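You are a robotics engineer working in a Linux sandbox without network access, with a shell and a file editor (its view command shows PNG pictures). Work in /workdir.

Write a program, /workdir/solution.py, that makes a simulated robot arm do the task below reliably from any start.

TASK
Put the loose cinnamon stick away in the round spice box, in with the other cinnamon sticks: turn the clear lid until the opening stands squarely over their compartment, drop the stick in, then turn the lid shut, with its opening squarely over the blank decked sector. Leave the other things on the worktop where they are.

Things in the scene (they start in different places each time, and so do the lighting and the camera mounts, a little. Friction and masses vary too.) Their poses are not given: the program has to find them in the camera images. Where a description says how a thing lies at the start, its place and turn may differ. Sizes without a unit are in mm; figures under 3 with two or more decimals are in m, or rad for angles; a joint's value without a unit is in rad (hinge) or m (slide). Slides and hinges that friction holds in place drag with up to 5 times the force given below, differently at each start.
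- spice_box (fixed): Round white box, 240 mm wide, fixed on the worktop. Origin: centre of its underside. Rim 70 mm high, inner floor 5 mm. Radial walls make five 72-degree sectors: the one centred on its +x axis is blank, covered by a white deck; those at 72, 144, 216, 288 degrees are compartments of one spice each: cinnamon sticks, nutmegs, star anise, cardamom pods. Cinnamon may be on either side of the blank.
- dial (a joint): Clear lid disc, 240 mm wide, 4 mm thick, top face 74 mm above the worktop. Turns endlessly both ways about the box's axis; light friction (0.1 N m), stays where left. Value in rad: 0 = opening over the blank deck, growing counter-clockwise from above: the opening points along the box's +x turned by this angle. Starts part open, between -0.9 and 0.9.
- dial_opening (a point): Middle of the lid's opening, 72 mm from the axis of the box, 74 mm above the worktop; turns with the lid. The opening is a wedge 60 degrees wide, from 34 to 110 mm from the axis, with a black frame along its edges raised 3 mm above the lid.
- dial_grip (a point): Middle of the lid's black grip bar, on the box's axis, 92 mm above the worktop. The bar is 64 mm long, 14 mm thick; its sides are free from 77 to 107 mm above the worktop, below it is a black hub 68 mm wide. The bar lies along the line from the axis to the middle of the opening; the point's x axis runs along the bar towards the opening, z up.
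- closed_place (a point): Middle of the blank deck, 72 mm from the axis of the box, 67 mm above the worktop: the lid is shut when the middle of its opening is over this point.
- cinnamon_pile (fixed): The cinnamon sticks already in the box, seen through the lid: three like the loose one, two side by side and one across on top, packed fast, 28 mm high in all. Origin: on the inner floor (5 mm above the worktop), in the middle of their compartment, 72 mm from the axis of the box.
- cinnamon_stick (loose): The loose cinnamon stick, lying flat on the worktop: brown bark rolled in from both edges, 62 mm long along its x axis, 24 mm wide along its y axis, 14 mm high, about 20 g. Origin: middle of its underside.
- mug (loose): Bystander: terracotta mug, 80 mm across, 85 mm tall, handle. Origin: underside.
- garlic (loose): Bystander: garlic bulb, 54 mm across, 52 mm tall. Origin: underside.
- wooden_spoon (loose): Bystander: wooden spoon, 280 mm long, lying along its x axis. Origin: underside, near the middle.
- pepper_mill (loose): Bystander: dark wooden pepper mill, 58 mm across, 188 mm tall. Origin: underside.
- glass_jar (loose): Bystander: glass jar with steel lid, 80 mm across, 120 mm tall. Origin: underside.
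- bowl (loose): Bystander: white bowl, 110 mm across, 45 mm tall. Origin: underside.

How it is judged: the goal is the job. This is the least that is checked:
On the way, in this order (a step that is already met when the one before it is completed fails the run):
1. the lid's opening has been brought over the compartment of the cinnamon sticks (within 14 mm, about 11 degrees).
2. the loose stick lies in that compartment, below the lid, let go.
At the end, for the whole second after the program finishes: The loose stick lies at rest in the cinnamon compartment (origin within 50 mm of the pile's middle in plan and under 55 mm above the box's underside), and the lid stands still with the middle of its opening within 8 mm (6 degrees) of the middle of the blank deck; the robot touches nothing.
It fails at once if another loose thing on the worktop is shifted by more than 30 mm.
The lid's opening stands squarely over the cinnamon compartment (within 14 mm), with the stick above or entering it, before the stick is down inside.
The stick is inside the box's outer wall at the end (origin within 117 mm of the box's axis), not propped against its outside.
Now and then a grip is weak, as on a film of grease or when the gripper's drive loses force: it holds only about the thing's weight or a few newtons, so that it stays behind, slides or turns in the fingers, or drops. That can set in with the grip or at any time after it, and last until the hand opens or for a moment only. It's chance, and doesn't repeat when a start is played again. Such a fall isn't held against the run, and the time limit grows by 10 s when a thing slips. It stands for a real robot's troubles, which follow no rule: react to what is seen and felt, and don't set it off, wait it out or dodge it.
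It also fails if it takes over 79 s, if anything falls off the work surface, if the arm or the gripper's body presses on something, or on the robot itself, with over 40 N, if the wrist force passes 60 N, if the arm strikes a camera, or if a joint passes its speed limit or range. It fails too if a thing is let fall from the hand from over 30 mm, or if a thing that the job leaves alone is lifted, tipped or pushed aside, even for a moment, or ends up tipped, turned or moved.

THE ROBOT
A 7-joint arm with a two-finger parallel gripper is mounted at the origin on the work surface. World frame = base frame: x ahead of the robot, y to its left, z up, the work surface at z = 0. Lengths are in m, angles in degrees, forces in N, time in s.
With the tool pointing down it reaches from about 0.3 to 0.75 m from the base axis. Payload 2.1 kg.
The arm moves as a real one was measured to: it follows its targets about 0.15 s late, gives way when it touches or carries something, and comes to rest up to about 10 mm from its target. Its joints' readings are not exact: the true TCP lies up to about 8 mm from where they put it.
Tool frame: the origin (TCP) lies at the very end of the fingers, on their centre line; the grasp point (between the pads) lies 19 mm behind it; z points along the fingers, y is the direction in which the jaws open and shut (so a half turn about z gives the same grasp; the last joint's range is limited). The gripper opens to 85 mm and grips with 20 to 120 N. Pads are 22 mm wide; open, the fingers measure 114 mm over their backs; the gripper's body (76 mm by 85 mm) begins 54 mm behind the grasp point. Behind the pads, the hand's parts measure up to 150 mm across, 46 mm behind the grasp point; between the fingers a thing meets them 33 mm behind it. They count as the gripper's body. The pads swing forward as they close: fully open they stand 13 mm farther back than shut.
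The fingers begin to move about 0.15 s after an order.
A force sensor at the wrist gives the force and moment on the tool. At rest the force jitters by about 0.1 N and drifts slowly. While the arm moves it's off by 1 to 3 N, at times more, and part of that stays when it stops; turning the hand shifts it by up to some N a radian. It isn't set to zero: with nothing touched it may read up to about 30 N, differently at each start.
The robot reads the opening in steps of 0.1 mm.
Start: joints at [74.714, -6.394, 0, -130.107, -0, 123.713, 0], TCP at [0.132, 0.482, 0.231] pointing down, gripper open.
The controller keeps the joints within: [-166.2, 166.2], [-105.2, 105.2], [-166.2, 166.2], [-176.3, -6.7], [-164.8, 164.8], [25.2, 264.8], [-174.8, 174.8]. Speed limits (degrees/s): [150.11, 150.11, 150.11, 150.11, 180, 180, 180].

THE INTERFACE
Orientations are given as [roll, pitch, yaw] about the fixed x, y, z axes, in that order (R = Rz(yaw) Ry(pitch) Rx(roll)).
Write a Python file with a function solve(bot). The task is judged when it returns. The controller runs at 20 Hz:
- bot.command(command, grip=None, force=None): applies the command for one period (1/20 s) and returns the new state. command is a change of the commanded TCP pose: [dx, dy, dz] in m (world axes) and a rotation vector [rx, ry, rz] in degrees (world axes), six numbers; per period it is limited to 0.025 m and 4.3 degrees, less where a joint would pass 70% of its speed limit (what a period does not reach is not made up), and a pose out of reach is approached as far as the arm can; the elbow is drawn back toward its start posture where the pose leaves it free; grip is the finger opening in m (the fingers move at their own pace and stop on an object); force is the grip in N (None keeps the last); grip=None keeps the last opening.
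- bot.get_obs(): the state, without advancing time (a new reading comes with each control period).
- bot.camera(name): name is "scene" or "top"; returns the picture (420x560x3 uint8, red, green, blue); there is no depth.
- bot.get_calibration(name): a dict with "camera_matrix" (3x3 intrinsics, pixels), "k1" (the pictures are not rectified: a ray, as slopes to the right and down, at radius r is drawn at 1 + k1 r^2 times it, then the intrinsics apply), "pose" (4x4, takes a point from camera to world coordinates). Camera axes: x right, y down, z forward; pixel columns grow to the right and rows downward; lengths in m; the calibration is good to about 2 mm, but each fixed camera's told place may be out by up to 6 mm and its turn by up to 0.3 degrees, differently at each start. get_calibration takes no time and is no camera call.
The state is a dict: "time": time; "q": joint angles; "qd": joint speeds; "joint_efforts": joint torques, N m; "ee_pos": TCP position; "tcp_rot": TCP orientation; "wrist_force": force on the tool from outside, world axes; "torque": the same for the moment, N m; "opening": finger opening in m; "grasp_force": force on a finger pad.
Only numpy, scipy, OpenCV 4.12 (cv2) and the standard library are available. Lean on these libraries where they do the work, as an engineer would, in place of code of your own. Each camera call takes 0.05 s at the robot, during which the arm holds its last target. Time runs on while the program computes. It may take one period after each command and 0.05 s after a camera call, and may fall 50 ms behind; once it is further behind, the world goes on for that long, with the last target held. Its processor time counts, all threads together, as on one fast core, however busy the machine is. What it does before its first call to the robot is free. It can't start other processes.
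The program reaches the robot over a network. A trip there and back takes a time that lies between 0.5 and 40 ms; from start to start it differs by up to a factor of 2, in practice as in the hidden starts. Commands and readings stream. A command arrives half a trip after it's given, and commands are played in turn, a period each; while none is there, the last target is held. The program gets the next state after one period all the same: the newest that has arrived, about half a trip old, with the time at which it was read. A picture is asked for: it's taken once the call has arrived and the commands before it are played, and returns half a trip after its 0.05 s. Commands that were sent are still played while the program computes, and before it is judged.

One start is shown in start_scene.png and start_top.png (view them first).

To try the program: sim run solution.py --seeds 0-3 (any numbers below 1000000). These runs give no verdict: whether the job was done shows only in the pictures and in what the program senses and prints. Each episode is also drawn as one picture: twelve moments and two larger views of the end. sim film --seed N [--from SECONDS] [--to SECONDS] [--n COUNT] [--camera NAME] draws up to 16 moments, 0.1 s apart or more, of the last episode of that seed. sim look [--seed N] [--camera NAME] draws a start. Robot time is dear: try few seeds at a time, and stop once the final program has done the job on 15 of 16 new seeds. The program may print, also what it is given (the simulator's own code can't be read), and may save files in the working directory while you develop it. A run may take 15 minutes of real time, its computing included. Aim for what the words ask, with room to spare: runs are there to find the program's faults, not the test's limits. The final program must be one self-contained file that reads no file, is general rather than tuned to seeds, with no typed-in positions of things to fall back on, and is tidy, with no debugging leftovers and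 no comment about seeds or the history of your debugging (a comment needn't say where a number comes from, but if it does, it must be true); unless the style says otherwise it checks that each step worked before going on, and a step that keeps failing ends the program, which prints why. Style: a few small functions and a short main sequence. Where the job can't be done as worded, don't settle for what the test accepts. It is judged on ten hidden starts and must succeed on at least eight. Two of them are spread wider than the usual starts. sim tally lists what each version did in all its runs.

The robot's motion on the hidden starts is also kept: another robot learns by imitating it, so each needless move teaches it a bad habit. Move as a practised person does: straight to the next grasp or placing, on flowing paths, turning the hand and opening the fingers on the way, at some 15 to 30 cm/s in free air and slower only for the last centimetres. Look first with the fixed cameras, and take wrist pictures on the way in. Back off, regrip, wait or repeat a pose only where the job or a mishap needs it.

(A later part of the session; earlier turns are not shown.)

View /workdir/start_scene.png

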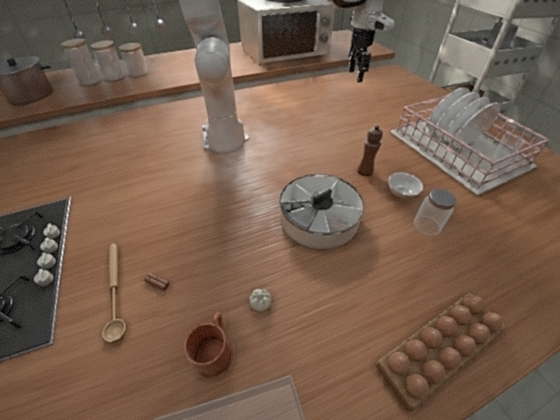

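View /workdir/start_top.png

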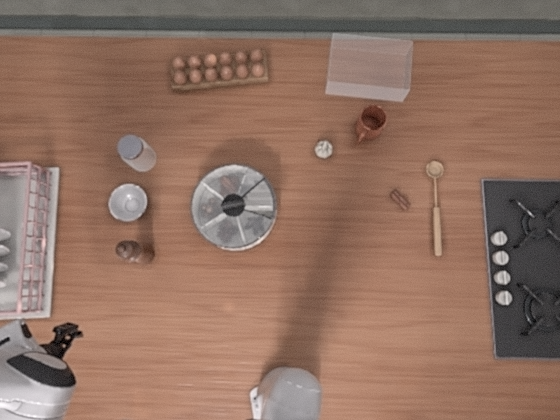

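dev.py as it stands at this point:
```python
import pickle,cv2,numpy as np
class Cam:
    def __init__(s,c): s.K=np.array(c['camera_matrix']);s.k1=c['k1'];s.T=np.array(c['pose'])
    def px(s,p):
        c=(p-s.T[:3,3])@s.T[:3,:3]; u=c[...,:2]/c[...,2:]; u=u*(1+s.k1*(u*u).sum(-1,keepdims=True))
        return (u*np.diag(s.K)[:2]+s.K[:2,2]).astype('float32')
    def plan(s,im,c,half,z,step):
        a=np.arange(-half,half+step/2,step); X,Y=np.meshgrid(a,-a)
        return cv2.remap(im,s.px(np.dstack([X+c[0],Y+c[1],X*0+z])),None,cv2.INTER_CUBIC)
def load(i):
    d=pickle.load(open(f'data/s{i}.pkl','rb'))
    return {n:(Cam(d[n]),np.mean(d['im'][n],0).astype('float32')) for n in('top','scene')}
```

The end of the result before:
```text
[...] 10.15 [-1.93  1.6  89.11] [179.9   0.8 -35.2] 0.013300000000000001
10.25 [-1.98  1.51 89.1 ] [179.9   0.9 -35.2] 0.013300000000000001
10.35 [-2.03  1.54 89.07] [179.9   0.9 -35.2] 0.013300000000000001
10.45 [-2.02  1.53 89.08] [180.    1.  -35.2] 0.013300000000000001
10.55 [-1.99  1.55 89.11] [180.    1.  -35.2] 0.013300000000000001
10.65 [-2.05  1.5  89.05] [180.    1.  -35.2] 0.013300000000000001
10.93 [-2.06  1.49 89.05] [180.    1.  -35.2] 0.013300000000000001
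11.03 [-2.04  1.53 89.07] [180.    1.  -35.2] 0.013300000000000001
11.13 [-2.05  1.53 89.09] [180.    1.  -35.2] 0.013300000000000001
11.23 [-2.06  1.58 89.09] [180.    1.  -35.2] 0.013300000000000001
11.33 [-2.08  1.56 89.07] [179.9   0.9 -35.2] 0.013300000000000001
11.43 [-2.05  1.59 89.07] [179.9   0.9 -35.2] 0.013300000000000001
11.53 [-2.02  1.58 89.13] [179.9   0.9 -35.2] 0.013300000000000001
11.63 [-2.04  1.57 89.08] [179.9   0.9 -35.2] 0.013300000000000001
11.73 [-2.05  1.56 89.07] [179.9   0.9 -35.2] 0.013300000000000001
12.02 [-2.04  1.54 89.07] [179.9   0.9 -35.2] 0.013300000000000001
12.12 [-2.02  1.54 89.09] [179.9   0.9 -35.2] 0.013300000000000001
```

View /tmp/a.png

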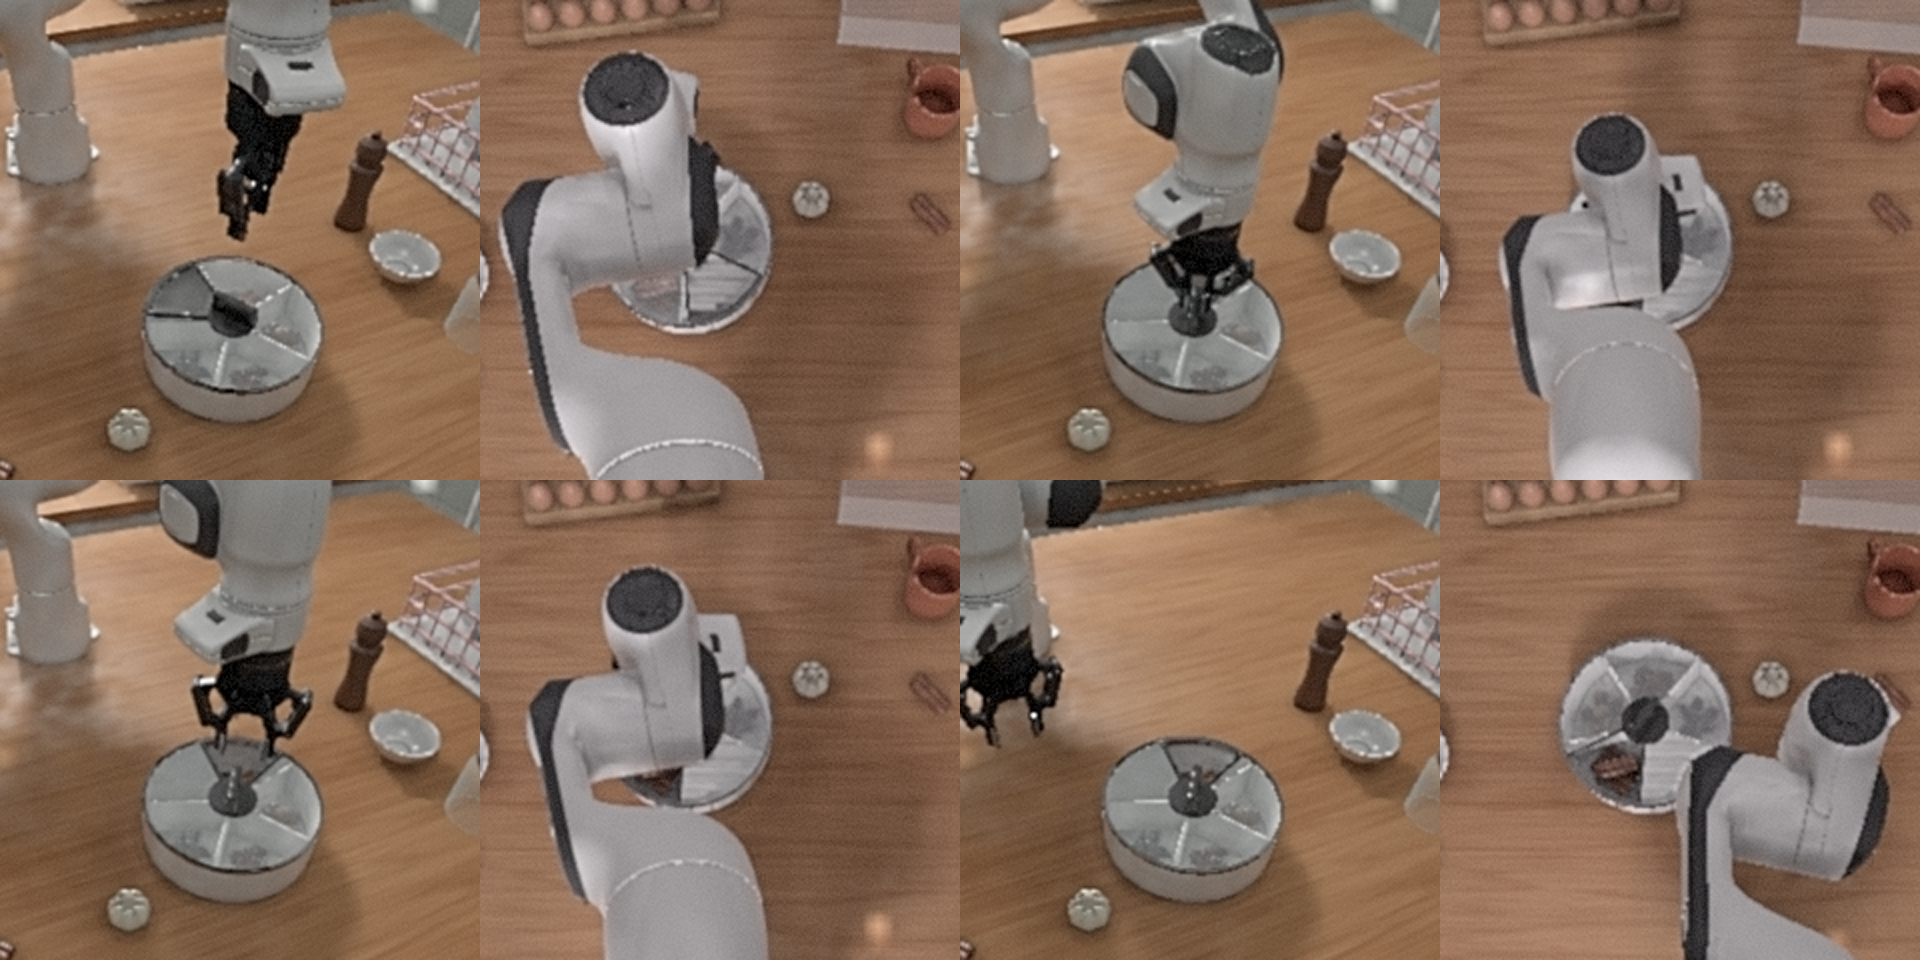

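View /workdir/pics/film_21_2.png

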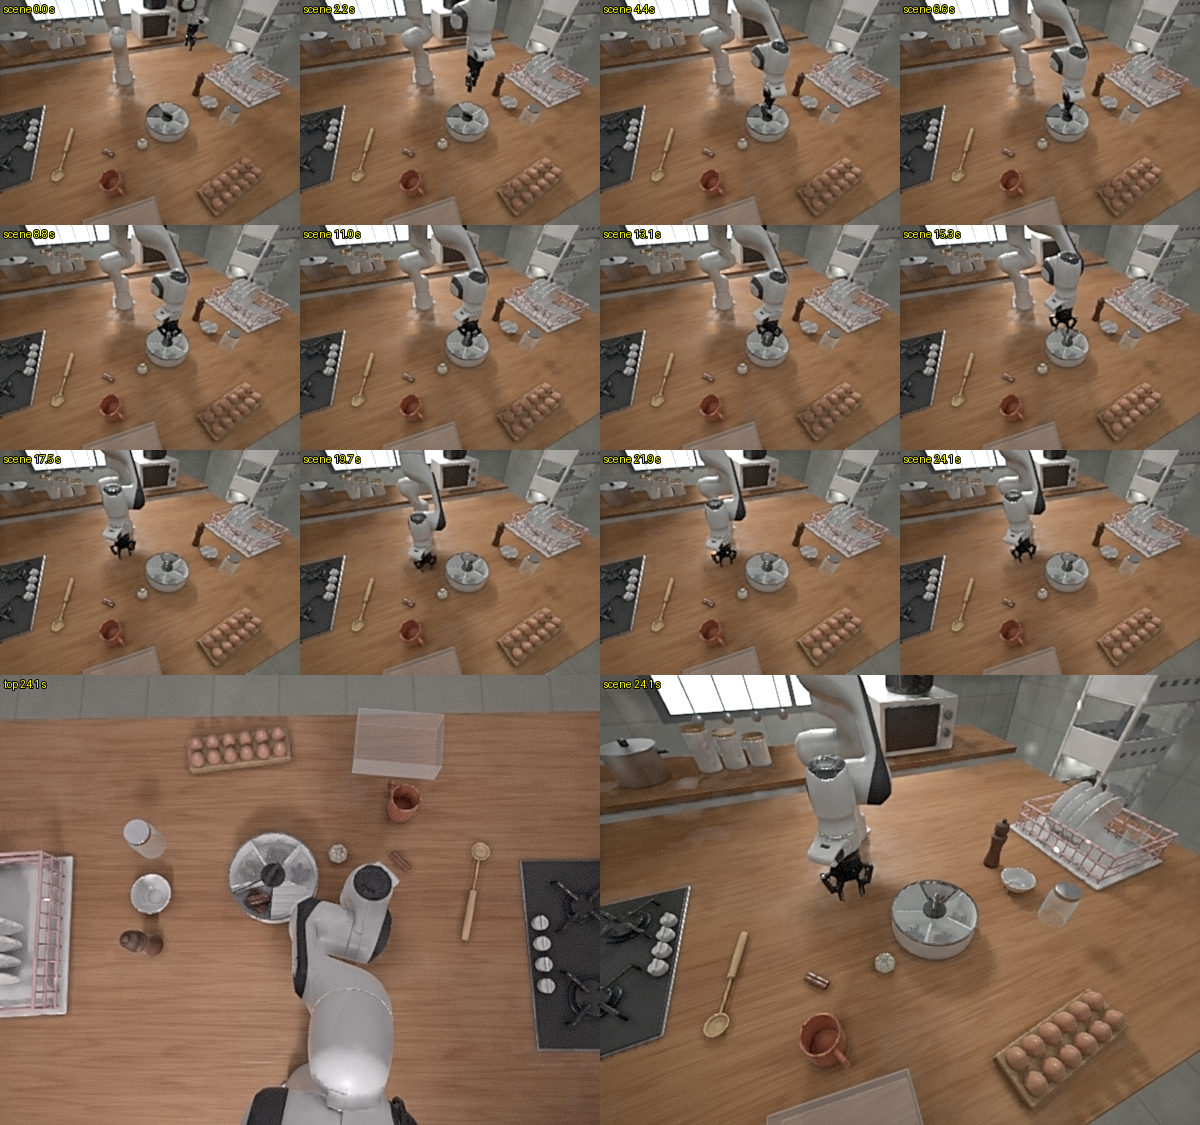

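```bash
cd /workdir; cat > solution.py <<'E'
"""Put the loose cinnamon stick away in the spice box and turn the lid shut.

Lengths are in m, angles in degrees, forces in N. A pose is (x, y, z, yaw), tool pointing down.
The cameras give the box's angles and the stick's place relative to the box. Turning the lid
shows where the box's axis lies in the arm's own coordinates, which ties the two together.
"""
from dataclasses import dataclass

import cv2
import numpy as np
from scipy import ndimage, optimize

# The things.
BOX_R, HUB_R, OPENING_R = 0.120, 0.034, 0.072
PILE_Z, WALL_Z, LID_Z, FRAME_Z = 0.033, 0.070, 0.074, 0.077
SECTOR, FRAME_ANGLE = 72, 31
BAR_W = 0.014
STICK_L, STICK_W, STICK_H = 0.062, 0.024, 0.014

# The motion.
PERIOD = 0.05
FAST, NEAR, SLOW, TURN_RATE = 0.27, 0.10, 0.035, 70
HIGH_Z, TRAVEL_Z, BAR_Z = 0.235, 0.140, 0.090  # over the pepper mill, over the bar, on the bar
TIP_GAP = 0.002  # fingertips above the underside of the held stick
GRIP_FORCE, TOUCH_FORCE = 40, 4
WRIST_RANGE = 160
TRIES = 4

DEGREES = np.arange(360)


class Failure(Exception):
    """A step that cannot be done; the message says why."""


@dataclass
class Box:
    axis: np.ndarray  # in the arm's coordinates
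    blank: float  # world headings of the blank deck, the cinnamon and the lid's opening
    cinnamon: float
    lid: float


@dataclass
class Stick:
    offset: np.ndarray  # from the box's axis
    z: float  # of the surface it lies on
    yaw: float


def wrap(angle, period=360):
    return (angle + period / 2) % period - period / 2


def heading(angle):
    return np.stack([np.cos(np.radians(angle)), np.sin(np.radians(angle))], axis=-1)


def bearing(xy):
    return np.degrees(np.arctan2(xy[..., 1], xy[..., 0]))


def grid(centre, half, step):
    ticks = step * np.arange(-round(half / step), round(half / step) + 1)
    return centre + np.dstack(np.meshgrid(ticks, ticks, indexing="ij"))


# ---------------------------------------------------------------- seeing

class Camera:
    """A fixed camera, its latest picture and the place where it sees the box's axis."""

    def __init__(self, bot, name):
        self.bot, self.name = bot, name
        calibration = bot.get_calibration(name)
        self.matrix = np.array(calibration["camera_matrix"])
        self.pose = np.array(calibration["pose"])
        self.k1 = calibration["k1"]
        self.image = self.centre = None

    def look(self, shots=1):
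        self.image = np.mean([self.bot.camera(self.name) for _ in range(shots)], axis=0, dtype=np.float32)
        return self

    def colours(self, xy, z):
        """The picture's colours at a 2-D array of points on the level plane at height z."""
        rays = (np.dstack([xy, np.full(xy.shape[:2], z)]) - self.pose[:3, 3]) @ self.pose[:3, :3]
        slopes = rays[..., :2] / rays[..., 2:]
        slopes *= 1 + self.k1 * (slopes ** 2).sum(axis=-1, keepdims=True)
        pixels = (slopes * np.diag(self.matrix)[:2] + self.matrix[:2, 2]).astype(np.float32)
        return cv2.remap(self.image, pixels, None, cv2.INTER_CUBIC, borderMode=cv2.BORDER_REPLICATE).clip(1)

    def polar(self, radii, z):
        """Colours round the box's axis: a row per degree, a column per radius."""
        return self.colours(self.centre + heading(DEGREES)[:, None] * radii[:, None], z)


def find_grey_disc(camera):
    """Rough centre of the box: a colourless disc of its size with wood all round."""
    step = 0.005
    xy = grid(np.array([0.5, 0.0]), 0.5, step)
    red, _, blue = cv2.split(camera.colours(xy, LID_Z))
    grey = np.clip(1 - (red - blue) / (0.3 * red), 0, 1)
    r = np.linalg.norm(grid(0, 1.25 * BOX_R, step), axis=-1)
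    disc, ring = r < BOX_R, (r > BOX_R) & (r < 1.25 * BOX_R)
    score = cv2.filter2D(grey, -1, disc / disc.sum() - ring / ring.sum())
    if score.max() < 0.35:
        raise Failure(f"the {camera.name} camera does not show the spice box")
    return xy.reshape(-1, 2)[score.argmax()]


def centre_on_circle(camera, radius, z, order):
    """Refine camera.centre on a circle: a dark disc's edge (order 1) or a dark line (order 2)."""
    for span in (0.013, 0.006):
        radii = radius + np.arange(-span, span, 0.0005)
        light = np.log(camera.polar(radii, z).mean(axis=-1))
        response = ndimage.gaussian_filter(light, (2, 3.5), order=(0, order), mode=("wrap", "nearest"))
        points = camera.centre + heading(DEGREES) * radii[response.argmax(axis=1), None]
        fit = optimize.least_squares(lambda c: 1000 * (np.linalg.norm(points - c[:2], axis=1) - c[2]),
                                     [*camera.centre, radius], loss="cauchy", f_scale=0.7)
        camera.centre = fit.x[:2]


def dark_spokes(cameras, z, cap):
    """For each heading, how clearly a dark (positive) or bright (negative) radial line shows."""
    light = np.log([camera.polar(np.arange(0.048, 0.108, 0.002), z).mean(axis=-1) for camera in cameras])
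    return ndimage.gaussian_filter1d(light, 1.5, axis=1, order=2, mode="wrap").clip(-cap, cap).mean(axis=(0, 2))


def find_opening(cameras, near=0, within=180):
    """Heading of the lid's opening, midway between the two black edges of its frame."""
    spokes = dark_spokes(cameras, FRAME_Z, 0.05)
    score = np.roll(spokes, FRAME_ANGLE) + np.roll(spokes, -FRAME_ANGLE)
    return float(np.where(abs(wrap(DEGREES - near)) <= within, score, -np.inf).argmax())


def find_box(top, scene):
    """The box's place and the headings of its blank, its cinnamon and its lid."""
    for camera in (top, scene):
        camera.centre = find_grey_disc(camera)
    centre_on_circle(top, HUB_R, FRAME_Z, order=1)
    centre_on_circle(scene, BOX_R, LID_Z, order=2)
    if np.linalg.norm(top.centre - scene.centre) > 0.03:
        raise Failure("the cameras disagree about where the spice box is")
    lid = find_opening((top, scene))
    wall = dark_spokes((top, scene), WALL_Z, 0.02).reshape(-1, SECTOR).sum(axis=0).argmin()
    sectors = wall + SECTOR // 2 + np.arange(0, 360, SECTOR)

    # Cinnamon is the reddest spice. The blank is its neighbour on the side nearer the opening.
    red, green, _ = cv2.split(top.polar(np.arange(0.050, 0.098, 0.002), PILE_Z - STICK_H / 2))
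    redness = np.clip(red - green - np.median(red - green), 0, None).mean(axis=1)
    redness = ndimage.uniform_filter1d(redness, 41, mode="wrap")[sectors % 360]
    cinnamon = sectors[np.where(abs(wrap(sectors - lid)) < 2 * SECTOR, redness, -1).argmax()]
    blank = cinnamon + SECTOR * np.sign(wrap(lid - cinnamon))
    return Box((top.centre + scene.centre) / 2, blank, cinnamon, lid)


def bark_blobs(camera, box, z):
    """The patches redder in hue than the wood, as points from the box's axis, on the worktop or lid."""
    xy = grid(camera.centre, BOX_R, 0.002) if z else grid(np.array([0.5, -0.05]), 0.45, 0.002)
    red, green, blue = cv2.split(cv2.GaussianBlur(camera.colours(xy, z + STICK_H / 2), None, 0.8))
    wood_red, wood_green, wood_blue = np.median(camera.colours(grid(camera.centre, 0.3, 0.01), 0), axis=(0, 1))
    hue = (red - green) / (red - blue).clip(1) - (wood_red - wood_green) / (wood_red - wood_blue)
    eye = camera.pose[:3, 3]
    on_lid = eye[:2] + (xy - eye[:2]) * (eye[2] - LID_Z) / (eye[2] - z) - camera.centre
    over_box = np.linalg.norm(on_lid, axis=-1) < BOX_R
    free = over_box & (abs(wrap(bearing(on_lid) - box.lid)) > FRAME_ANGLE) if z else ~over_box
    for level in (0.04, 0.06, 0.08):
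        labels, _ = ndimage.label((hue > level) & (red - blue > 0.22 * red) & free)
        for label, window in enumerate(ndimage.find_objects(labels), 1):
            points = xy[window][labels[window] == label]
            if len(points) > 150:
                yield points - camera.centre


def find_stick(camera, box, heights=(0,)):
    """The bark-coloured patch that best matches the stick's length and width, or None."""
    best, least = None, 0.016
    for z in heights:
        for points in bark_blobs(camera, box, z):
            variances, axes = np.linalg.eigh(np.cov(points.T))
            width, length = np.sqrt(12 * variances)
            misfit = np.hypot(length - STICK_L, width - STICK_W)
            if misfit < least and 0.25 < np.linalg.norm(box.axis + points.mean(axis=0)) < 0.8:
                best, least = Stick(points.mean(axis=0), z, bearing(axes[:, 1])), misfit
    return best


# ---------------------------------------------------------------- moving

class Arm:
    """Follows poses, trimming out the error that friction in the joints leaves."""

    def __init__(self, bot):
        self.bot = bot
        self.state = bot.get_obs()
        self.pose = np.r_[self.state["ee_pos"], self.state["tcp_rot"][2]]
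        self.target, self.sent = self.pose.copy(), self.pose.copy()
        self.queued, self.expected = self.pose.copy(), self.pose.copy()
        self.trim = np.zeros(4)
        self.wrenches = [np.r_[self.state["wrist_force"], self.state["torque"]]]
        self.grip = None

    @property
    def opening(self):
        return self.state["opening"]

    def felt(self):
        """Force and moment on the tool, less what the sensor read over the last second."""
        return self.wrenches[-1] - np.median(self.wrenches[-20:], axis=0)

    def touching(self):
        return self.felt()[2] > TOUCH_FORCE

    def step(self, target, yielding=False):
        """One control period. When yielding, only the yaw is driven and the position gives way."""
        self.expected += 0.3 * (self.queued - self.expected)
        self.queued, self.target = self.target, np.array(target, dtype=float)
        if yielding:
            self.target[:3] = self.expected[:3] = self.pose[:3]
            self.trim[:3] *= 0.8
        error = self.expected - self.pose
        limit = np.array([0.015, 0.015, 0.015, 6])
        self.trim = np.clip(self.trim + 0.15 * error, -limit, limit)
        change = self.target + self.trim + 0.4 * error - self.sent
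        change[:3] *= 0.024 / max(0.024, np.linalg.norm(change[:3]))
        change[3] = np.clip(change[3], -4.2, 4.2)
        self.sent += change
        self.state = self.bot.command([*change[:3], 0, 0, change[3]], self.grip, GRIP_FORCE)
        self.pose = np.r_[self.state["ee_pos"], self.pose[3] + wrap(self.state["tcp_rot"][2] - self.pose[3])]
        self.wrenches.append(np.r_[self.state["wrist_force"], self.state["torque"]])

    def halt(self):
        self.target, self.queued, self.expected = (self.pose.copy() for _ in range(3))

    def move(self, *legs, stop=None, yielding=False):
        """Flow through legs of (xy, z, yaw, speed), rounding the corners. False if stop() cut it short."""
        poses, times = [self.target], [0]
        for xy, z, yaw, speed in legs:
            poses.append(np.r_[xy, z, yaw])
            change = poses[-1] - poses[-2]
            times.append(times[-1] + max(np.linalg.norm(change[:3]) / speed, abs(change[3]) / TURN_RATE, PERIOD))
        clock = np.arange(-4 * PERIOD, times[-1] + 5 * PERIOD, PERIOD)
        path = np.column_stack([np.interp(clock, times, column) for column in np.transpose(poses)])
        for target in ndimage.gaussian_filter1d(path, 2.5, axis=0, mode="nearest", radius=4)[1:]:
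            self.step(target, yielding)
            if stop and stop():
                self.halt()
                return False
        return True

    def wait(self, until, seconds, yielding=False):
        """Hold the target until the condition is met. False if the time runs out first."""
        for _ in range(round(seconds / PERIOD)):
            if until():
                return True
            self.step(self.target, yielding)
        return until()

    def arrived(self, distance=0.002, angle=1.0):
        error = self.target - self.pose
        return np.linalg.norm(error[:3]) < distance and abs(error[3]) < angle

    def close(self, width, yielding=False):
        """Close gently on a thing of this width. True if the fingers end up pressing on something."""
        for self.grip in np.arange(self.opening, width - 0.004, -0.005):
            self.step(self.target, yielding)
        self.grip = 0
        self.wait(lambda: self.state["grasp_force"] > GRIP_FORCE / 2, 0.6, yielding)
        return self.opening > 0.008

    def release(self, opening):
        self.grip = opening
        self.wait(lambda: self.opening > opening - 0.003, 1, yielding=True)

    def yaw_for(self, xy, line, turn=0):
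        """The nearest yaw along a line at xy that leaves the wrist room for a further turn."""
        yaws = self.pose[3] + wrap(line - self.pose[3], 180) + np.array([0, -180, 180])
        excess = np.maximum(abs(yaws - bearing(xy)), abs(yaws + turn - bearing(xy))) - WRIST_RANGE
        return min(zip(excess.clip(0), abs(yaws - self.pose[3]), yaws))[2]


# ---------------------------------------------------------------- the lid

def reach_bar(arm, box, goal):
    """Come down astride the grip bar from above, staying high until over the box."""
    yaw = arm.yaw_for(box.axis, box.lid, wrap(goal - box.lid))
    away = arm.target[:2] - box.axis
    legs = [(arm.target[:2], TRAVEL_Z, arm.target[3], FAST)] if arm.target[2] < TRAVEL_Z else []
    if np.linalg.norm(away) > BOX_R:
        legs.append((box.axis + 0.08 * away / np.linalg.norm(away), HIGH_Z, yaw, FAST))
    arm.grip = 0.06
    if not arm.move(*legs, (box.axis, TRAVEL_Z, yaw, FAST * 0.75), (box.axis, BAR_Z, yaw, NEAR),
                    stop=lambda: arm.felt()[2] > 3 * TOUCH_FORCE):
        raise Failure("the hand met something on its way to the lid's bar")
    arm.wait(lambda: arm.arrived(0.005, 3), 0.5)


def slide_to_bar(arm, box):
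    """Rise out of the opening and slide inwards, astride the bar that points at it."""
    xy, yaw = arm.target[:2], arm.target[3]
    arm.move((xy, BAR_Z + 0.008, yaw, 1.5 * NEAR), (box.axis, BAR_Z + 0.003, yaw, 1.5 * NEAR))


def fit_axis(poses, guess):
    """The box's axis, from poses on the bar: it lies on the bar's centre line in each of them."""
    poses = np.array(poses)
    normals = heading(poses[:, 3] + 90)
    across = ((poses[:, :2] - guess) * normals).sum(axis=1)
    return guess + np.linalg.solve(normals.T @ normals + 0.01 * np.eye(2), normals.T @ across)


def turn_lid(arm, box, goal):
    """With the fingers astride the bar: grip, turn the opening to the goal and let go."""
    yaw = arm.pose[3] + wrap(box.lid - arm.pose[3], 180) + wrap(goal - box.lid)
    poses = []

    def slipped():
        if arm.opening < BAR_W + 0.0005:
            poses.append(arm.pose)
        return arm.opening > BAR_W + 0.003

    for _ in range(TRIES):
        if not arm.close(BAR_W, yielding=True):
            raise Failure("the fingers missed the lid's bar")
        done = (arm.move((arm.pose[:2], arm.pose[2], yaw, NEAR), stop=slipped, yielding=True)
                and arm.wait(lambda: arm.arrived(angle=0.7) and arm.opening < BAR_W + 0.0005, 1, yielding=True))
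        box.lid = goal + arm.pose[3] - yaw
        arm.halt()
        arm.trim[3] = 0
        arm.release(0.042)
        if done:
            box.axis = fit_axis(poses, box.axis)
            return
        print("The bar slipped in the fingers; gripping it again.")
    raise Failure("the lid does not turn to where it should")


def lid_is_at(box, cameras, goal, tolerance):
    box.lid = find_opening([camera.look() for camera in cameras], near=box.lid, within=30)
    return abs(wrap(box.lid - goal)) <= tolerance


# ---------------------------------------------------------------- the stick

def reach_stick(arm, box, stick):
    """Come down astride the stick until the fingertips feel what it lies on. Returns the arm's height error."""
    xy = box.axis + stick.offset
    yaw = arm.yaw_for(xy, stick.yaw)
    arm.grip = 0.044
    legs = []
    if np.linalg.norm(xy - arm.target[:2]) > 0.02:
        legs = [(arm.target[:2], max(arm.target[2], TRAVEL_Z), arm.target[3], FAST),
                (xy + 0.03 * heading(bearing(arm.target[:2] - xy)), TRAVEL_Z, yaw, FAST),
                (xy, max(0.1, stick.z + 0.05), yaw, FAST)]
    arm.move(*legs, (xy, stick.z + 0.04, yaw, 1.5 * NEAR), (xy, stick.z + 0.012, yaw, 0.7 * NEAR),
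             (xy, stick.z - 0.018, yaw, 0.8 * SLOW),
             stop=lambda: arm.felt()[2] > TOUCH_FORCE * (1 if arm.pose[2] < stick.z + 0.025 else 3))
    height_error = arm.pose[2] + 0.002 - stick.z
    if abs(height_error) > 0.011:
        raise Failure("the fingers did not come down beside the stick")
    arm.target[2] += 0.002 + TIP_GAP
    return height_error


def lay_in(arm, box, height_error):
    """Carry the held stick, lengthways to the axis, down through the opening. True if let go inside."""
    outward = heading(box.lid)
    xy = box.axis + OPENING_R * outward
    yaw = arm.yaw_for(xy, box.lid, wrap(box.blank - box.lid))
    zero = height_error + TIP_GAP
    width = arm.opening

    def lost():
        return arm.opening < width / 2

    def blocked():
        return lost() or (arm.pose[2] < TRAVEL_Z - 0.02 and arm.touching())

    start, start_yaw = arm.target[:2], arm.target[3]
    arm.move((start, max(0.1, arm.target[2] + 0.04), start_yaw, 0.75 * FAST),
             (start + 0.03 * heading(bearing(xy - start)), TRAVEL_Z, start_yaw, FAST),
             (xy, TRAVEL_Z, yaw, FAST), (xy, zero + FRAME_Z + 0.012, yaw, NEAR), stop=lost)
    for _ in range(TRIES):
        arm.wait(lambda: lost() or arm.arrived(0.003), 0.6)
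        if not lost():
            arm.move((xy, zero + PILE_Z - 0.003, yaw, 1.3 * SLOW), stop=blocked)
        if arm.pose[2] - zero < WALL_Z - STICK_H / 2:
            arm.release(STICK_W + 0.010)
            return True
        if lost():
            return False
        print("The stick caught on the edge of the opening; shifting it.")
        moment = arm.felt()[3:5] @ heading(box.lid - 90)
        xy = xy - 0.005 * np.sign(moment) * outward
        arm.move((arm.pose[:2], arm.pose[2] + 0.008, yaw, NEAR), (xy, arm.pose[2] + 0.008, yaw, NEAR))
    raise Failure("the stick does not go through the opening")


def find_again(arm, box, cameras):
    """Find a stick that has slipped, drawing the hand out of the view only if need be."""
    arm.grip = 0.044
    xy, z, yaw = arm.target[:2], arm.target[2], arm.target[3]
    arm.move((xy, max(z, 0.07), yaw, FAST))
    for _ in range(2):
        for camera in cameras:
            stick = find_stick(camera.look(2), box, heights=(0, LID_Z))
            if stick:
                return stick
        arm.move((xy, HIGH_Z, yaw, FAST), (0.33 * heading(bearing(box.axis) - 65), HIGH_Z, yaw, FAST))
        arm.wait(arm.arrived, 0.5)
    raise Failure("the stick slipped and is not to be seen on the worktop or the lid")


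# ---------------------------------------------------------------- the job

def put_stick_away(arm, box, stick, cameras):
    for _ in range(TRIES):
        height_error = reach_stick(arm, box, stick)
        held = arm.close(STICK_W)
        felt_lid = box.lid
        if not lid_is_at(box, cameras, box.cinnamon, 7):
            arm.release(0.044)
            reach_bar(arm, box, box.cinnamon)
            turn_lid(arm, box, box.cinnamon)
            continue
        box.lid = felt_lid
        if held and lay_in(arm, box, height_error):
            return
        print("The stick is not in the fingers; looking for it.")
        stick = find_again(arm, box, cameras)
    raise Failure("the stick could not be brought into the box")


def shut_lid(arm, box, scene):
    slide_to_bar(arm, box)
    for _ in range(TRIES):
        turn_lid(arm, box, box.blank)
        arm.move((box.axis, 0.2, arm.target[3], FAST))
        arm.wait(lambda: arm.arrived(0.01), 0.5)
        if lid_is_at(box, [scene], box.blank, 4):
            return
        reach_bar(arm, box, box.blank)
    raise Failure("the lid does not stand over the blank deck")


def solve(bot):
    top, scene = cameras = Camera(bot, "top"), Camera(bot, "scene")
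    try:
        box = find_box(top.look(2), scene.look(2))
        stick = find_stick(top, box) or find_stick(scene, box)
        if not stick:
            raise Failure("no loose cinnamon stick is to be seen")
        arm = Arm(bot)
        reach_bar(arm, box, box.cinnamon)
        turn_lid(arm, box, box.cinnamon)
        put_stick_away(arm, box, stick, cameras)
        shut_lid(arm, box, scene)
        print("The stick is in the box and the lid is shut.")
    except Failure as failure:
        print(f"Stopped: {failure}.")
E
cat > off.py <<'E'
import pickle,sys,time,glob,numpy as np
import solution as S
class B:
    def __init__(s,d):s.d=d;s.k=0
    def get_calibration(s,n):return s.d[n]
    def camera(s,n):s.k+=1;return s.d['im'][n][s.k%len(s.d['im'][n])]
for f in sorted(glob.glob('data/s*.pkl'),key=lambda f:int(f[6:-4])):
    b=B(pickle.load(open(f,'rb')));t=time.process_time()
    top,sc=S.Camera(b,'top').look(2),S.Camera(b,'scene').look(2)
    box=S.find_box(top,sc);s=S.find_stick(top,box);t=time.process_time()-t;s2=S.find_stick(sc,box)
    red,green,_=S.cv2.split(top.polar(np.arange(.05,.098,.002),.026))
    r=S.ndimage.uniform_filter1d(np.clip(red-green-np.median(red-green),0,None).mean(1),41,mode='wrap')[(box.cinnamon+72*int(np.sign(box.cinnamon-box.blank))*np.arange(5))%360]
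    mis=sorted((round(1e3*float(np.hypot(*(np.sqrt(12*np.linalg.eigvalsh(np.cov(p.T)))-[.024,.062])))),np.linalg.norm(p.mean(0)-s.offset)<.01) for p in S.bark_blobs(top,box,0))
    print(f[6:-4],round(t,2),box.blank%360,box.cinnamon%360,S.wrap(box.lid-box.blank),r.round(1),(top.centre+s.offset).round(3),round(s.yaw),s2 and (((s2.offset-s.offset)*1e3).round(1),round(S.wrap(s2.yaw-s.yaw,180))),[m for m,k in mis if k],[m for m,k in mis if not k][:1],S.find_stick(top,box,(S.LID_Z,)),S.find_stick(sc,box,(S.LID_Z,)))
E
python3 off.py
```

```text
0 0.1 161.0 233 -22.0 [11.3  3.2  3.2  0.1  0. ] [ 0.581 -0.095] 84 (array([-0.4,  0.2]), 2) [3, 13] [63] None None
1 0.09 186.0 114 -40.0 [18.2  1.3  1.8  0.   0. ] [ 0.509 -0.166] 50 (array([-2.5,  0.5]), -6) [3, 4, 10] [23] None None
2 0.08 213.0 141 2.0 [8.2 1.2 1.1 0.  0.1] [ 0.614 -0.242] -138 (array([-1.8,  1.1]), -1) [2, 4, 8] [24] None None
3 0.08 29.0 101 48.0 [13.1  2.5  2.   0.   0. ] [ 0.502 -0.357] 91 (array([-2.1,  4.8]), -1) [2, 7, 7] [16] None None
4 0.09 209.0 281 47.0 [18.4  1.4  1.6  0.   0. ] [ 0.478 -0.187] 161 (array([-3.4, -6.2]), 2) [1, 8, 10] [14] None None
5 0.08 283.0 211 -23.0 [5.3 0.8 2.7 0.  0. ] [ 0.481 -0.253] -164 (array([-1. , -2.8]), 1) [4, 5, 12] [18] None None
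6 0.11 315.0 243 -38.0 [6.3 2.2 0.8 0.  0.1] [ 0.545 -0.355] 109 (array([ 0.1, -0.8]), 0) [4, 9, 16] [24] None None
7 0.13 261.0 333 -34.0 [8.9 1.5 1.3 0.1 0. ] [ 0.59  -0.345] 178 (array([-7.2, -1. ]), 0) [3, 7] [14] None None
8 0.12 104.0 176 -37.0 [7.8 2.  1.8 0.1 0. ] [ 0.385 -0.26 ] 49 (array([-3.1,  2.8]), -5) [2, 8, 11] [29] None None
9 0.11 100.0 28 29.0 [6. 1. 3. 0. 0.] [ 0.444 -0.265] 58 (array([-2.5, -1.6]), -3) [5, 16] [6] None None
10 0.09 233.0 305 37.0 [14.3  2.3  1.9  0.   0. ] [ 0.462 -0.133] 148 (array([-2. , -0.2]), 5) [5, 12] [68] None None
11 0.09 190.0 262 -30.0 [12.   1.6  3.8  0.   0. ] [ 0.457 -0.354] 87 (array([-161.6,  740.6]), 61) [1, 5, 9] [17] None None
12 0.12 244.0 172 47.0 [9.1 1.  2.8 0.3 0. ] [ 0.607 -0.092] -162 (array([-2.9,  3.2]), -1) [2, 6, 10] [17] None None
13 0.1 274.0 202 29.0 [10.2  1.6  1.5  0.4  0. ] [ 0.575 -0.262] 176 None [2, 10, 12] [23] None None
14 0.11 130.0 202 41.0 [10.8  2.6  1.2  0.   0. ] [ 0.439 -0.153] 135 (array([-3.7,  1.5]), 2) [3, 6, 12] [26] None None
15 0.11 196.0 268 44.0 [17.1  1.8  2.   0.   0. ] [ 0.585 -0.095] 61 (array([-278.7,  486.3]), -68) [4, 6, 11] [8] None None
16 0.11 306.0 234 -21.0 [6.  0.9 1.4 0.  0.1] [ 0.541 -0.357] -155 (array([-2.3,  4.4]), 1) [4, 5, 10] [28] None None
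17 0.09 312.0 24 -3.0 [8.5 2.5 1.9 0.  0.2] [ 0.386 -0.322] 130 (array([90.7, -7.7]), -26) [2, 8, 10] [19] None None
18 0.12 210.0 282 14.0 [7.  1.8 1.1 0.  0.1] [ 0.642 -0.211] -147 (array([-3.9,  0.8]), 0) [2, 8] [10] None None
19 0.08 201.0 273 -41.0 [9.1 0.6 2.2 1.1 0. ] [ 0.571 -0.347] -150 (array([-4.9, -3.5]), 1) [3, 9, 9] [10] None None
```

```bash
cd /workdir; python3 - <<'E'
s=open('solution.py').read()
a=s.index('    for level in (0.04');b=s.index('def find_stick')
s=s[:a]+'''    coloured = red - blue > 0.22 * red
    for level in (0.04, 0.06):
        labels, _ = ndimage.label((hue > level) & coloured & free)
        areas = np.bincount(labels.ravel())
        for label in np.flatnonzero((areas > 150) & (areas < 650)):
            blob = labels == label
            distance = cv2.distanceTransform((~blob).astype(np.uint8), cv2.DIST_L2, 3)
            ring = (distance > 3) & (distance < 7)
            plain = coloured & (abs(hue) < 0.025)
            yield xy[blob] - camera.centre, plain[ring].mean(), green[blob].mean()/np.median(green[ring])


'''+s[b:]
open('/tmp/S2.py','w').write(s)
import sys;sys.path.insert(0,'/tmp');import S2 as S,pickle,numpy as np
class B:
    def __init__(s,d):s.d=d;s.k=0
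    def get_calibration(s,n):return s.d[n]
    def camera(s,n):s.k+=1;return s.d['im'][n][s.k%len(s.d['im'][n])]
for i in range(20):
    b=B(pickle.load(open(f'data/s{i}.pkl','rb')))
    top,sc=S.Camera(b,'top').look(2),S.Camera(b,'scene').look(2);box=S.find_box(top,sc)
    for c in(top,sc):
      print(i,c.name,end=' ')
      for p,pl,g in S.bark_blobs(c,box,0):
        wl=np.sqrt(12*np.linalg.eigvalsh(np.cov(p.T)));m=np.hypot(*(wl-[.024,.062]))
        if m<.016:print((p.mean(0)+c.centre).round(2),(wl*1e3).round(),f'fill {len(p)*4e-6/wl.prod():.2f} pl {pl:.2f} g {g:.2f} |',end='')
      print()
E
```

```text
0 top [ 0.58 -0.09] [24. 59.] fill 1.03 pl 1.00 g 0.97 |[ 0.58 -0.09] [15. 52.] fill 0.98 pl 0.73 g 1.11 |
0 scene [0.36 0.31] [34. 58.] fill 0.79 pl 0.00 g 0.90 |[ 0.59 -0.1 ] [38. 67.] fill 1.03 pl 0.66 g 0.78 |[ 0.59 -0.1 ] [28. 61.] fill 1.01 pl 0.31 g 0.88 |
1 top [ 0.51 -0.17] [27. 63.] fill 1.03 pl 1.00 g 0.88 |[ 0.51 -0.17] [22. 59.] fill 1.03 pl 0.98 g 0.93 |
1 scene [ 0.51 -0.17] [34. 69.] fill 1.03 pl 0.62 g 0.84 |[ 0.92 -0.28] [15. 58.] fill 1.00 pl 0.00 g 0.99 |[ 0.5  -0.17] [25. 63.] fill 1.02 pl 0.38 g 0.90 |
2 top [ 0.61 -0.24] [30. 67.] fill 1.03 pl 1.00 g 0.78 |[ 0.61 -0.24] [26. 62.] fill 1.03 pl 0.98 g 0.79 |
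2 scene [ 0.1  -0.36] [26. 54.] fill 0.77 pl 0.00 g 0.93 |[ 0.85 -0.13] [30. 70.] fill 0.67 pl 0.01 g 0.96 |[ 0.61 -0.24] [29. 69.] fill 1.00 pl 0.46 g 0.91 |
3 top [ 0.5  -0.36] [30. 66.] fill 1.03 pl 1.00 g 0.84 |[ 0.5  -0.36] [25. 61.] fill 1.03 pl 1.00 g 0.86 |
3 scene [ 0.5  -0.35] [31. 63.] fill 1.03 pl 1.00 g 0.74 |[ 0.5  -0.35] [26. 59.] fill 1.02 pl 1.00 g 0.75 |
4 top [0.35 0.38] [39. 60.] fill 0.98 pl 0.73 g 0.79 |[ 0.48 -0.19] [29. 68.] fill 1.01 pl 0.88 g 0.74 |[0.34 0.39] [33. 51.] fill 0.85 pl 0.29 g 0.99 |[ 0.48 -0.19] [23. 61.] fill 1.01 pl 0.66 g 0.74 |
4 scene [0.18 0.03] [37. 61.] fill 0.78 pl 0.00 g 1.07 |[ 0.33 -0.29] [30. 54.] fill 0.58 pl 0.00 g 0.98 |[0.34 0.38] [35. 67.] fill 0.98 pl 0.00 g 0.50 |[ 0.47 -0.19] [28. 75.] fill 1.03 pl 0.02 g 0.73 |
5 top [ 0.48 -0.25] [29. 64.] fill 1.03 pl 1.00 g 0.81 |[ 0.48 -0.25] [23. 58.] fill 1.03 pl 0.98 g 0.84 |
5 scene [0.33 0.39] [24. 60.] fill 0.99 pl 0.06 g 0.24 |[ 0.48 -0.26] [27. 68.] fill 1.03 pl 1.00 g 0.80 |[0.32 0.39] [22. 49.] fill 0.99 pl 0.01 g 0.18 |[ 0.48 -0.26] [23. 63.] fill 1.03 pl 1.00 g 0.84 |
6 top [ 0.55 -0.36] [23. 58.] fill 1.02 pl 0.85 g 0.82 |[ 0.54 -0.35] [19. 54.] fill 1.02 pl 0.97 g 0.88 |
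6 scene [ 0.54 -0.36] [35. 64.] fill 1.01 pl 1.00 g 0.69 |[ 0.54 -0.36] [30. 61.] fill 1.00 pl 0.94 g 0.68 |
7 top [ 0.59 -0.35] [27. 62.] fill 1.03 pl 1.00 g 0.80 |[0.4  0.38] [36. 54.] fill 0.83 pl 0.52 g 0.68 |[ 0.59 -0.35] [21. 56.] fill 1.03 pl 0.86 g 0.84 |
7 scene [ 0.58 -0.34] [25. 69.] fill 1.02 pl 1.00 g 0.82 |[ 0.58 -0.34] [21. 62.] fill 1.03 pl 0.93 g 0.87 |
8 top [ 0.39 -0.26] [31. 66.] fill 1.03 pl 1.00 g 0.82 |[ 0.39 -0.26] [24. 60.] fill 1.02 pl 0.87 g 0.86 |
8 scene [ 0.14 -0.2 ] [32. 52.] fill 0.73 pl 0.03 g 1.00 |[ 0.46 -0.35] [19. 57.] fill 0.77 pl 0.05 g 0.96 |[ 0.39 -0.26] [31. 68.] fill 1.03 pl 0.07 g 0.81 |
9 top [0.41 0.12] [18. 62.] fill 0.90 pl 0.00 g 0.97 |[0.42 0.21] [30. 64.] fill 0.86 pl 0.01 g 0.95 |
9 scene [ 0.44 -0.27] [24. 62.] fill 1.03 pl 0.99 g 0.83 |[ 0.43 -0.27] [19. 56.] fill 1.02 pl 0.98 g 0.93 |
10 top [ 0.46 -0.13] [25. 58.] fill 1.03 pl 1.00 g 0.81 |[ 0.46 -0.13] [19. 51.] fill 1.03 pl 0.92 g 0.86 |
10 scene [ 0.46 -0.13] [27. 69.] fill 1.03 pl 0.89 g 0.80 |[ 0.94 -0.15] [20. 60.] fill 0.75 pl 0.14 g 0.96 |[ 0.47 -0.13] [19. 59.] fill 1.02 pl 0.55 g 0.83 |
11 top [ 0.46 -0.35] [31. 68.] fill 1.02 pl 1.00 g 0.80 |[ 0.46 -0.35] [25. 62.] fill 1.02 pl 0.91 g 0.82 |
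11 scene [ 0.07 -0.3 ] [32. 73.] fill 0.95 pl 0.00 g 0.96 |[ 0.26 -0.26] [18. 52.] fill 0.73 pl 0.00 g 0.97 |[ 0.42 -0.18] [28. 51.] fill 0.75 pl 0.00 g 0.99 |[ 0.53 -0.49] [21. 67.] fill 0.92 pl 0.73 g 0.90 |[0.84 0.16] [19. 68.] fill 0.97 pl 0.03 g 0.96 |
12 top [ 0.61 -0.09] [31. 69.] fill 1.02 pl 0.98 g 0.88 |[ 0.61 -0.09] [26. 63.] fill 1.03 pl 0.86 g 0.92 |
12 scene [ 0.61 -0.1 ] [28. 67.] fill 1.03 pl 1.00 g 0.98 |[ 0.61 -0.1 ] [24. 61.] fill 1.03 pl 0.97 g 1.06 |
13 top [ 0.57 -0.26] [31. 69.] fill 1.03 pl 0.44 g 0.82 |[ 0.58 -0.26] [23. 61.] fill 1.03 pl 0.28 g 0.84 |
13 scene 
14 top [ 0.44 -0.15] [27. 67.] fill 1.03 pl 1.00 g 0.84 |[ 0.44 -0.15] [21. 61.] fill 1.03 pl 0.90 g 0.88 |
14 scene [0.16 0.29] [27. 70.] fill 0.42 pl 0.00 g 1.01 |[ 0.43 -0.15] [30. 69.] fill 1.03 pl 0.98 g 0.82 |[ 0.43 -0.15] [24. 61.] fill 1.03 pl 0.72 g 0.85 |
15 top [0.19 0.31] [18. 67.] fill 0.77 pl 0.21 g 1.00 |[0.31 0.39] [23. 47.] fill 1.00 pl 0.88 g 0.55 |[ 0.59 -0.09] [29. 64.] fill 1.03 pl 1.00 g 0.89 |[ 0.58 -0.09] [24. 58.] fill 1.02 pl 0.88 g 0.95 |
15 scene [0.31 0.39] [28. 70.] fill 0.97 pl 0.61 g 0.28 |[ 0.58 -0.09] [33. 66.] fill 1.03 pl 0.81 g 0.76 |[0.7  0.09] [16. 62.] fill 0.76 pl 0.10 g 0.99 |[0.31 0.39] [26. 59.] fill 0.95 pl 0.41 g 0.20 |[ 0.58 -0.09] [27. 60.] fill 1.02 pl 0.53 g 0.77 |
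16 top [ 0.54 -0.36] [29. 63.] fill 1.03 pl 1.00 g 0.87 |[ 0.54 -0.36] [24. 58.] fill 1.03 pl 0.97 g 0.91 |
16 scene [ 0.55 -0.35] [29. 73.] fill 1.03 pl 0.72 g 0.79 |[ 0.55 -0.35] [24. 66.] fill 1.03 pl 0.64 g 0.79 |
17 top [ 0.39 -0.32] [31. 68.] fill 1.02 pl 0.97 g 0.88 |[ 0.39 -0.32] [25. 61.] fill 1.02 pl 0.78 g 0.92 |
17 scene [0.36 0.39] [26. 52.] fill 0.89 pl 0.90 g 0.57 |[ 0.49 -0.33] [23. 58.] fill 0.66 pl 0.00 g 0.96 |[ 0.4  -0.33] [37. 67.] fill 0.97 pl 0.00 g 0.76 |
18 top [0.78 0.24] [33. 58.] fill 0.53 pl 0.05 g 0.97 |[ 0.64 -0.21] [30. 67.] fill 1.02 pl 0.34 g 0.79 |
18 scene [0.08 0.18] [38. 67.] fill 0.43 pl 0.00 g 0.99 |[0.3  0.06] [28. 57.] fill 0.83 pl 0.01 g 0.96 |[0.75 0.25] [20. 68.] fill 0.65 pl 0.02 g 0.97 |[0.79 0.23] [38. 64.] fill 0.63 pl 0.02 g 0.97 |[ 0.65 -0.21] [28. 68.] fill 1.02 pl 0.41 g 0.80 |
19 top [0.35 0.39] [22. 52.] fill 0.94 pl 0.90 g 0.64 |[ 0.57 -0.35] [32. 66.] fill 1.03 pl 0.87 g 0.72 |[ 0.57 -0.35] [26. 60.] fill 1.03 pl 0.64 g 0.72 |
19 scene [ 0.07 -0.48] [34. 50.] fill 0.83 pl 0.00 g 0.99 |[0.06 0.07] [23. 76.] fill 0.64 pl 0.01 g 0.87 |[0.73 0.23] [15. 72.] fill 0.95 pl 0.00 g 0.95 |[ 0.24 -0.09] [29. 57.] fill 0.94 pl 0.00 g 1.00 |[ 0.56 -0.35] [27. 70.] fill 1.03 pl 0.34 g 0.79 |
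```

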